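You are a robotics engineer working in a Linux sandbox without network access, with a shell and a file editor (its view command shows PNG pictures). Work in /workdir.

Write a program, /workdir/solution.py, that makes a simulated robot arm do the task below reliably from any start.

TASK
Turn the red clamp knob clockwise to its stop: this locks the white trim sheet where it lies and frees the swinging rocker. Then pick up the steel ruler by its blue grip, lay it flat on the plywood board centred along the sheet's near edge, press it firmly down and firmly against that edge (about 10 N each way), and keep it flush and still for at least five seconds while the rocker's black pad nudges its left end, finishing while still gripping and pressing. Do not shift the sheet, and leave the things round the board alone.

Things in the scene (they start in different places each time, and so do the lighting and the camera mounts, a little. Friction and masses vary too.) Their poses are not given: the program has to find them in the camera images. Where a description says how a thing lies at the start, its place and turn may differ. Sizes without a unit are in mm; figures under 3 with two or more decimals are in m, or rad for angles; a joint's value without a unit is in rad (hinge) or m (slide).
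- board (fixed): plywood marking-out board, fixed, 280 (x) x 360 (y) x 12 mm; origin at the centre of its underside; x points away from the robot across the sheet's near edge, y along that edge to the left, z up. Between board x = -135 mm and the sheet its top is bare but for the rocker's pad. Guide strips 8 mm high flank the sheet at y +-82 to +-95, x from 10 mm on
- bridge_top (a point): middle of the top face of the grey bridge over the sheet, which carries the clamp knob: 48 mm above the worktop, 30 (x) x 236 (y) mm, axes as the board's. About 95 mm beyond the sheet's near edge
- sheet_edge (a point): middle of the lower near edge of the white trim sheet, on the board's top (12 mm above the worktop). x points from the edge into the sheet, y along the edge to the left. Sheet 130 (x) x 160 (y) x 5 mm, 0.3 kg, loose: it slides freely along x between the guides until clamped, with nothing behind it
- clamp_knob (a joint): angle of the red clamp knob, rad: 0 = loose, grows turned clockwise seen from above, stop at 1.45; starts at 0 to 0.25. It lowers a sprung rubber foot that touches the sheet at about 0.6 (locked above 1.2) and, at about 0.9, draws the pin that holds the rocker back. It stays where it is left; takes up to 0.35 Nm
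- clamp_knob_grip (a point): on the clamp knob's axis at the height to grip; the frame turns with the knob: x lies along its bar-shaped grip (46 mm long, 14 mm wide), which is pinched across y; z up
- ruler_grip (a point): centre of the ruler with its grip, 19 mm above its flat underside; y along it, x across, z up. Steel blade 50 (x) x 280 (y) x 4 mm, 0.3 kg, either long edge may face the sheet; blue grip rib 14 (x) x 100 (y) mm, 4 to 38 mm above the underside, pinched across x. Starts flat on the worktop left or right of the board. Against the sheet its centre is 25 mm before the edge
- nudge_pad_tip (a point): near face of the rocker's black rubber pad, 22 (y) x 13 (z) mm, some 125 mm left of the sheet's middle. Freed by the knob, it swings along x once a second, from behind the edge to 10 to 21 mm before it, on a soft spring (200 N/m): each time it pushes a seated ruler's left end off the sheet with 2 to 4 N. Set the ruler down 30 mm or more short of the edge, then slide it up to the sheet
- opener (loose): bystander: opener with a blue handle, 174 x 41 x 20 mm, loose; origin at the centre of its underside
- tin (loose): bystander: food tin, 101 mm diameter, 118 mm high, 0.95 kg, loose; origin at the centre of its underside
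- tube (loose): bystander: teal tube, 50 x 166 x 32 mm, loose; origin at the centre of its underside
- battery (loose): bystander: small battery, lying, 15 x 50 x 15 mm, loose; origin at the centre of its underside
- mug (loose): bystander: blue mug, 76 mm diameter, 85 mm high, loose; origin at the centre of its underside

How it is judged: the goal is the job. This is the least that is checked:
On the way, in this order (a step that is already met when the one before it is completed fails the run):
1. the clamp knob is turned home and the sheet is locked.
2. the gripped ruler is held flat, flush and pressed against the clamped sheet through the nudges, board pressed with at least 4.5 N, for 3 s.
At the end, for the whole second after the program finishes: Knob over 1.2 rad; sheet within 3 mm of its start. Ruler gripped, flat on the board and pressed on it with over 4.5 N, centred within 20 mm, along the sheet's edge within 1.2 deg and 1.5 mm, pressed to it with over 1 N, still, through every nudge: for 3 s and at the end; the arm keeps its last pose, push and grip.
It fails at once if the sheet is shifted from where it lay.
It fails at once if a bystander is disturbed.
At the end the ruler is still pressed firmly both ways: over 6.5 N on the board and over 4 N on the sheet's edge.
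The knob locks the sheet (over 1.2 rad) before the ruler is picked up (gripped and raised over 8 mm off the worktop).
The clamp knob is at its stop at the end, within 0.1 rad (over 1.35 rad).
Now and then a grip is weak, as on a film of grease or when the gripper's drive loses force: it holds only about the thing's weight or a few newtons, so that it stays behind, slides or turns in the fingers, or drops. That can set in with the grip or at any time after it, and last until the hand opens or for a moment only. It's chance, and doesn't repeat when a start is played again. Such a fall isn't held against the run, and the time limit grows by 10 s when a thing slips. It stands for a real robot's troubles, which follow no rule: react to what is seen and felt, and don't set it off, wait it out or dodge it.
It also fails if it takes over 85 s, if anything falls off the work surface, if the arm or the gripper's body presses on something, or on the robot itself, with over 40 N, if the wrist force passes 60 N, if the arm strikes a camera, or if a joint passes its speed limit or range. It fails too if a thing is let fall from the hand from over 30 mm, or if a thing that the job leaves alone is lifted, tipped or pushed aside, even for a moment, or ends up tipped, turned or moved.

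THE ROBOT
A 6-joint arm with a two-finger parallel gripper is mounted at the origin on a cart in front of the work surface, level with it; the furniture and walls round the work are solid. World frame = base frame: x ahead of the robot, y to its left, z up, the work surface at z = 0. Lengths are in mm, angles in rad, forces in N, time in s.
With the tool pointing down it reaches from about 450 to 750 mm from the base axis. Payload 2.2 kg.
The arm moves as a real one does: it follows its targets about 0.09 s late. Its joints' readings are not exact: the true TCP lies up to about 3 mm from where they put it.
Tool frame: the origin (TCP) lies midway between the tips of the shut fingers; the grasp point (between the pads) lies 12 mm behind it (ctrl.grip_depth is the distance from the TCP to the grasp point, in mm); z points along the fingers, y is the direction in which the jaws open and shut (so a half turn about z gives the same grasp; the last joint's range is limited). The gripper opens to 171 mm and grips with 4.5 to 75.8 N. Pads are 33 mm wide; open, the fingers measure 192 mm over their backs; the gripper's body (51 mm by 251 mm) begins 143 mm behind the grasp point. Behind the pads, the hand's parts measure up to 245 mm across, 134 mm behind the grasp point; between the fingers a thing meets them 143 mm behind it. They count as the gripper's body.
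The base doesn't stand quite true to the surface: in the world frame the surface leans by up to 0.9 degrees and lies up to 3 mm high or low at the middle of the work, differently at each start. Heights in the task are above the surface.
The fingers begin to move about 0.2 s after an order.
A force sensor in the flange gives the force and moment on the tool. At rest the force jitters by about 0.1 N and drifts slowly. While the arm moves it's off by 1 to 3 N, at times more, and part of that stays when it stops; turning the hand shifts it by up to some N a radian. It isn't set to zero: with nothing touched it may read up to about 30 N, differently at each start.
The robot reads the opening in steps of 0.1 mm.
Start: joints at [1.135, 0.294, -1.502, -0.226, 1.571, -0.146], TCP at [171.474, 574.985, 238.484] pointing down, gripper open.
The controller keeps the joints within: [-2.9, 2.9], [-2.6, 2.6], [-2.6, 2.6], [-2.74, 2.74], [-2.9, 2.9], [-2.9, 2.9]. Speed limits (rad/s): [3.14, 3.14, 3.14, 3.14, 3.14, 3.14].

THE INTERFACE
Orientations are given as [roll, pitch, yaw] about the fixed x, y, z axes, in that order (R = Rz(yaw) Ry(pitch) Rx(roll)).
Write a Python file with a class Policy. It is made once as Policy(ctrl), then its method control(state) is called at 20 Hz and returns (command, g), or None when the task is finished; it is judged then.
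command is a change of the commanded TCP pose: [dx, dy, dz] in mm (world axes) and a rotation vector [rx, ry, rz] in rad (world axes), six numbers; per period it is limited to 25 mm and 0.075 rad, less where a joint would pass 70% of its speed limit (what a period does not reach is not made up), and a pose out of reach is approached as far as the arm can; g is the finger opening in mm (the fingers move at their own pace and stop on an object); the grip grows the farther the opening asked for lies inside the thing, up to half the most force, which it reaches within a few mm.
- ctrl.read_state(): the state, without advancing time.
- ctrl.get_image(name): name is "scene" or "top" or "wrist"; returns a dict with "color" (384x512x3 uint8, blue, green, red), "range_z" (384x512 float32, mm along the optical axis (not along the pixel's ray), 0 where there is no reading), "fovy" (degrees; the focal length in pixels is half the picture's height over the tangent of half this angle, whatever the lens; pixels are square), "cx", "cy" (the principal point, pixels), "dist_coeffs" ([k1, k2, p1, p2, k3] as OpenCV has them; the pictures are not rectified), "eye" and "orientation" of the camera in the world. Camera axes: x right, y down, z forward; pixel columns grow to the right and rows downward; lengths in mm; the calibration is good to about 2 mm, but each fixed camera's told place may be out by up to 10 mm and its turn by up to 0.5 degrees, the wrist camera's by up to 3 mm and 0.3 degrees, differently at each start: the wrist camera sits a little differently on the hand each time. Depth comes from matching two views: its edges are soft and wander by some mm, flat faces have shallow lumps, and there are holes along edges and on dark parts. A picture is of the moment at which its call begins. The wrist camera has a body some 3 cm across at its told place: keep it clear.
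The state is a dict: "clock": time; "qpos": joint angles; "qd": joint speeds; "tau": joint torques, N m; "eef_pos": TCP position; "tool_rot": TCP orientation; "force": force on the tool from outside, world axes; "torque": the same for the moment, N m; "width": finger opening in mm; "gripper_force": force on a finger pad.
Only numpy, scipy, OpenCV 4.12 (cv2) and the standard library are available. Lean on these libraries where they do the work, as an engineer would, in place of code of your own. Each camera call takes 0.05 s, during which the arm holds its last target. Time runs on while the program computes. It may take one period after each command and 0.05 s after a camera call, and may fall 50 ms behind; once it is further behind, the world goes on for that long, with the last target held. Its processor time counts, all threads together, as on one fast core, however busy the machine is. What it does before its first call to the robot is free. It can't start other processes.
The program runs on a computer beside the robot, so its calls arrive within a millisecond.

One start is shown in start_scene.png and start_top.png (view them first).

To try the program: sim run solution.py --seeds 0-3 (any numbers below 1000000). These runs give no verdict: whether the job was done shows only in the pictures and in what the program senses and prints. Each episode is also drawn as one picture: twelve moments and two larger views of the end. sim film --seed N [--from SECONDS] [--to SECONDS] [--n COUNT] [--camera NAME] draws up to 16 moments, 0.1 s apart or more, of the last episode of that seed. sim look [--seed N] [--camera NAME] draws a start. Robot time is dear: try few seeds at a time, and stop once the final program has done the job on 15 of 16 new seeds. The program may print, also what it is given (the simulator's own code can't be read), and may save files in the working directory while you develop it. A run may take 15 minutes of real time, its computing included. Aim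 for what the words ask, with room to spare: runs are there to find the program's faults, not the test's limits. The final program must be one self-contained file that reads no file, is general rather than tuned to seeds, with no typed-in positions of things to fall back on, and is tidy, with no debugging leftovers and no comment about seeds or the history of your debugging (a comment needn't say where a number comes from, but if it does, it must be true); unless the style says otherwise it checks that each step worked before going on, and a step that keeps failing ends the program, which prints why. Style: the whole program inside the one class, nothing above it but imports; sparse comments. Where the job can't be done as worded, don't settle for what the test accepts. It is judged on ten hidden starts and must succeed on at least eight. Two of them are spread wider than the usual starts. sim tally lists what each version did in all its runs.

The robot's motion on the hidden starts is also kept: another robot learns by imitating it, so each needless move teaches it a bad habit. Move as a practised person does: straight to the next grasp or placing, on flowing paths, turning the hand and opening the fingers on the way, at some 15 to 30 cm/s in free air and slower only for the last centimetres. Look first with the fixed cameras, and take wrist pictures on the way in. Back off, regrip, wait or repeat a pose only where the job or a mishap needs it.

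View /workdir/start_scene.png

View /workdir/start_top.png

```bash
cd /workdir; ls -la; sim --help; sim run --help; sim look --help; sim film --help; nproc; python3 -V
```

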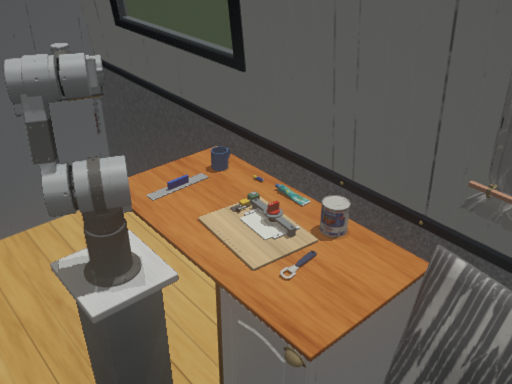

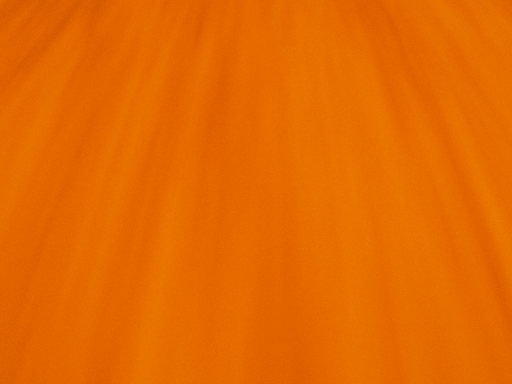

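```text
total 436
drwxr-xr-x  3 agent agent   4096 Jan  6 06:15 .
drwxr-xr-x 23 root  root    4096 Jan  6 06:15 ..
drwxr-xr-x  2 agent agent   4096 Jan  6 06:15 pics
-rw-r--r--  1 agent agent 240880 Jan  1  1970 start_scene.png
-rw-r--r--  1 agent agent 191709 Jan  1  1970 start_top.png
usage: sim [-h] {run,look,film,tally} ...

positional arguments:
  {run,look,film,tally}

options:
  -h, --help            show this help message and exit
usage: sim run [-h] [--seeds SEEDS] [--film] program

positional arguments:
  program

options:
  -h, --help     show this help message and exit
  --seeds SEEDS
  --film
usage: sim look [-h] [--seed SEED] [--camera CAMERA]

options:
  -h, --help       show this help message and exit
  --seed SEED
  --camera CAMERA
usage: sim film [-h] [--seed SEED] [--from START] [--to STOP] [--n N]
                [--camera CAMERA]

options:
  -h, --help       show this help message and exit
  --seed SEED
  --from START
  --to STOP
  --n N
  --camera CAMERA
4
Python 3.13.15
```

```bash
cd /workdir; mkdir -p d; cat > probe.py <<'E'
import numpy as np, cv2, pickle, time, os
class Policy:
    def __init__(s, ctrl):
        s.c=ctrl
        print([a for a in dir(ctrl) if not a.startswith('_')], ctrl.grip_depth)
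        st=ctrl.read_state(); print(st)
        out={'st':st}
        for n in ['scene','top','wrist']:
            im=ctrl.get_image(n); out[n]=im
            print(n,{k:v for k,v in im.items() if k not in('color','range_z')})
        k=len(os.listdir('d'))
        pickle.dump(out,open(f'd/p{k}.pkl','wb'))
    def control(s, st):
        return None
E
sim run probe.py --seeds 0-3; ls d pics
```

```text
seed 0: ran (1.45 s)
  peaks (forces smoothed over 0.04 s; joint_speed as a share of its limit): {'wrist_N': 0.09, 'joint_speed': 0.0}
  printed:
    ['MotionError', 'get_image', 'grip_depth', 'read_state'] 11.5
    {'clock': 0.0, 'qpos': array([ 1.13462033,  0.29432117, -1.50235098, -0.22033868,  1.57091697,
           -0.1463766 ]), 'qd': array([-0.00239408, -0.00043602, -0.00015792, -0.00134754, -0.002368  ,
            0.00018234]), 'tau': array([-6.61591508e-02, -4.66590614e+01,  3.03163082e+01, -6.32152512e+00,
           -4.94979934e-02,  1.82386258e-03]), 'eef_pos': array([170.74274502, 573.39288967, 237.23575512]), 'tool_rot': array([-3.14066568,  0.00546032,  1.28099912]), 'force': array([  3.73115781,   6.78293627, -11.33664479]), 'torque': array([ 0.17523548, -0.22183276, -0.07420854]), 'gripper_force': 0.0, 'width': 171.457}
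    scene {'fovy': 42.08756667009805, 'cx': 248.31022586517398, 'cy': 187.55665554506788, 'dist_coeffs': array([-0.03597616,  0.        ,  0.        ,  0.        ,  0.        ]), 'eye': array([ -494.21017532, -1270.0871725 ,  1043.06785326]), 'orientation': array([-2.11122624,  0.03721172, -0.72664554])}
    top {'fovy': 49.86519141522778, 'cx': 260.69550981384504, 'cy': 193.95097884832927, 'dist_coeffs': array([-0.09533456,  0.        ,  0.        ,  0.        ,  0.        ]), 'eye': array([-496.45663924,  -85.7305724 , 1425.97264987]), 'orientation': array([-2.47065633,  0.0049851 , -1.52208134])}
    wrist {'fovy': 52.67294211754741, 'cx': 258.906707413099, 'cy': 190.96289777868057, 'dist_coeffs': array([-0.05540399,  0.        ,  0.        ,  0.        ,  0.        ]), 'eye': array([176.08624386, 653.78614014, 475.41872207]), 'orientation': array([ 2.91607453e+00,  2.64243102e-03, -2.91386435e-01])}
seed 1: ran (1.45 s)
  peaks (forces smoothed over 0.04 s; joint_speed as a share of its limit): {'wrist_N': 0.09, 'joint_speed': 0.0}
  printed:
    ['MotionError', 'get_image', 'grip_depth', 'read_state'] 11.5
    {'clock': 0.0, 'qpos': array([ 1.13483294,  0.29435455, -1.512458  , -0.22040506,  1.57099156,
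           -0.14628183]), 'qd': array([-0.00281815, -0.00014235, -0.00047835, -0.00042083, -0.00074768,
            0.00122504]), 'tau': array([-4.91937434e-01, -4.60944052e+01,  2.79336374e+01, -6.28442267e+00,
           -7.05239301e-02,  4.16735793e-03]), 'eef_pos': array([168.96121906, 569.92279604, 232.19101176]), 'tool_rot': array([-3.13912383,  0.01541596,  1.28113228]), 'force': array([ 0.90280041, -6.74325863, -2.93077787]), 'torque': array([-0.06921265,  0.02704394, -0.07076051]), 'gripper_force': 0.0, 'width': 171.457}
    scene {'fovy': 42.08756667009805, 'cx': 248.31022586517398, 'cy': 187.55665554506788, 'dist_coeffs': array([-0.03597616,  0.        ,  0.        ,  0.        ,  0.        ]), 'eye': array([ -463.46317285, -1240.91723517,  1062.81764236]), 'orientation': array([-2.12232881,  0.01270909, -0.71504774])}
    top {'fovy': 49.86519141522778, 'cx': 260.69550981384504, 'cy': 193.95097884832927, 'dist_coeffs': array([-0.09533456,  0.        ,  0.        ,  0.        ,  0.        ]), 'eye': array([-484.33474822,  -81.83833229, 1428.66597722]), 'orientation': array([-2.49894382,  0.01740909, -1.5454486 ])}
    wrist {'fovy': 52.67294211754741, 'cx': 258.906707413099, 'cy': 190.96289777868057, 'dist_coeffs': array([-0.05540399,  0.        ,  0.        ,  0.        ,  0.        ]), 'eye': array([175.33647126, 652.46840348, 469.63086862]), 'orientation': array([ 2.90613678,  0.00415552, -0.29124306])}
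seed 2: ran (1.45 s)
  peaks (forces smoothed over 0.04 s; joint_speed as a share of its limit): {'wrist_N': 0.09, 'joint_speed': 0.0}
  printed:
    ['MotionError', 'get_image', 'grip_depth', 'read_state'] 11.5
    {'clock': 0.0, 'qpos': array([ 1.13473259,  0.30226498, -1.50237029, -0.22042513,  1.57088137,
           -0.14625391]), 'qd': array([-0.00304378, -0.00024452,  0.00110899, -0.00010521, -0.00094182,
           -0.00057309]), 'tau': array([ 1.06977613e-01, -4.41678833e+01,  3.02359797e+01, -6.23583473e+00,
           -4.24024089e-02, -3.16186135e-03]), 'eef_pos': array([170.41420518, 572.81837603, 232.5461497 ]), 'tool_rot': array([-3.13955356,  0.0132582 ,  1.28099945]), 'force': array([-0.282441  , -2.34195045, -9.80248936]), 'torque': array([ 0.07450275,  0.13845151, -0.0340774 ]), 'gripper_force': 0.0, 'width': 171.457}
    scene {'fovy': 42.08756667009805, 'cx': 248.31022586517398, 'cy': 187.55665554506788, 'dist_coeffs': array([-0.03597616,  0.        ,  0.        ,  0.        ,  0.        ]), 'eye': array([ -503.19680156, -1269.30933057,  1038.83835185]), 'orientation': array([-2.10811645,  0.00368721, -0.71033423])}
    top {'fovy': 49.86519141522778, 'cx': 260.69550981384504, 'cy': 193.95097884832927, 'dist_coeffs': array([-0.09533456,  0.        ,  0.        ,  0.        ,  0.        ]), 'eye': array([-516.03834282, -107.50248365, 1444.98097619]), 'orientation': array([-2.47473984,  0.03077387, -1.54135319])}
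    wrist {'fovy': 52.67294211754741, 'cx': 258.906707413099, 'cy': 190.96289777868057, 'dist_coeffs': array([-0.05540399,  0.        ,  0.        ,  0.        ,  0.        ]), 'eye': array([176.60696639, 654.89593621, 470.14925547]), 'orientation': array([ 2.9083066 ,  0.00374962, -0.2914093 ])}
seed 3: ran (1.45 s)
  peaks (forces smoothed over 0.04 s; joint_speed as a share of its limit): {'wrist_N': 0.08, 'joint_speed': 0.0}
  printed:
    ['MotionError', 'get_image', 'grip_depth', 'read_state'] 11.5
    {'clock': 0.0, 'qpos': array([ 1.13451857,  0.3022556 , -1.50240439, -0.22043092,  1.57086849,
           -0.14630103]), 'qd': array([-0.00303341,  0.00066213,  0.00076832,  0.00039504, -0.00149178,
           -0.00044241]), 'tau': array([ 6.99607124e-01, -4.41551272e+01,  3.02303776e+01, -6.23050312e+00,
            9.22557894e-03, -6.02929973e-04]), 'eef_pos': array([170.53605459, 572.77061578, 232.53598833]), 'tool_rot': array([-3.13956293,  0.01327872,  1.28083259]), 'force': array([3.2857655 , 0.17632007, 0.6770466 ]), 'torque': array([ 0.00078315, -0.04405132, -0.0177617 ]), 'gripper_force': 0.0, 'width': 171.457}
    scene {'fovy': 42.08756667009805, 'cx': 248.31022586517398, 'cy': 187.55665554506788, 'dist_coeffs': array([-0.03597616,  0.        ,  0.        ,  0.        ,  0.        ]), 'eye': array([ -505.17535443, -1250.35993625,  1036.26379473]), 'orientation': array([-2.10510821, -0.03321213, -0.68812645])}
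    top {'fovy': 49.86519141522778, 'cx': 260.69550981384504, 'cy': 193.95097884832927, 'dist_coeffs': array([-0.09533456,  0.        ,  0.        ,  0.        ,  0.        ]), 'eye': array([-518.78693007,  -98.81349462, 1424.66265986]), 'orientation': array([-2.46914028,  0.00612442, -1.51929446])}
    wrist {'fovy': 52.67294211754741, 'cx': 258.906707413099, 'cy': 190.96289777868057, 'dist_coeffs': array([-0.05540399,  0.        ,  0.        ,  0.        ,  0.        ]), 'eye': array([176.71789734, 654.86345842, 470.14909737]), 'orientation': array([ 2.9082978 ,  0.0036603 , -0.29157137])}
4 run
d:
p0.pkl
p1.pkl
p2.pkl
p3.pkl

pics:
```

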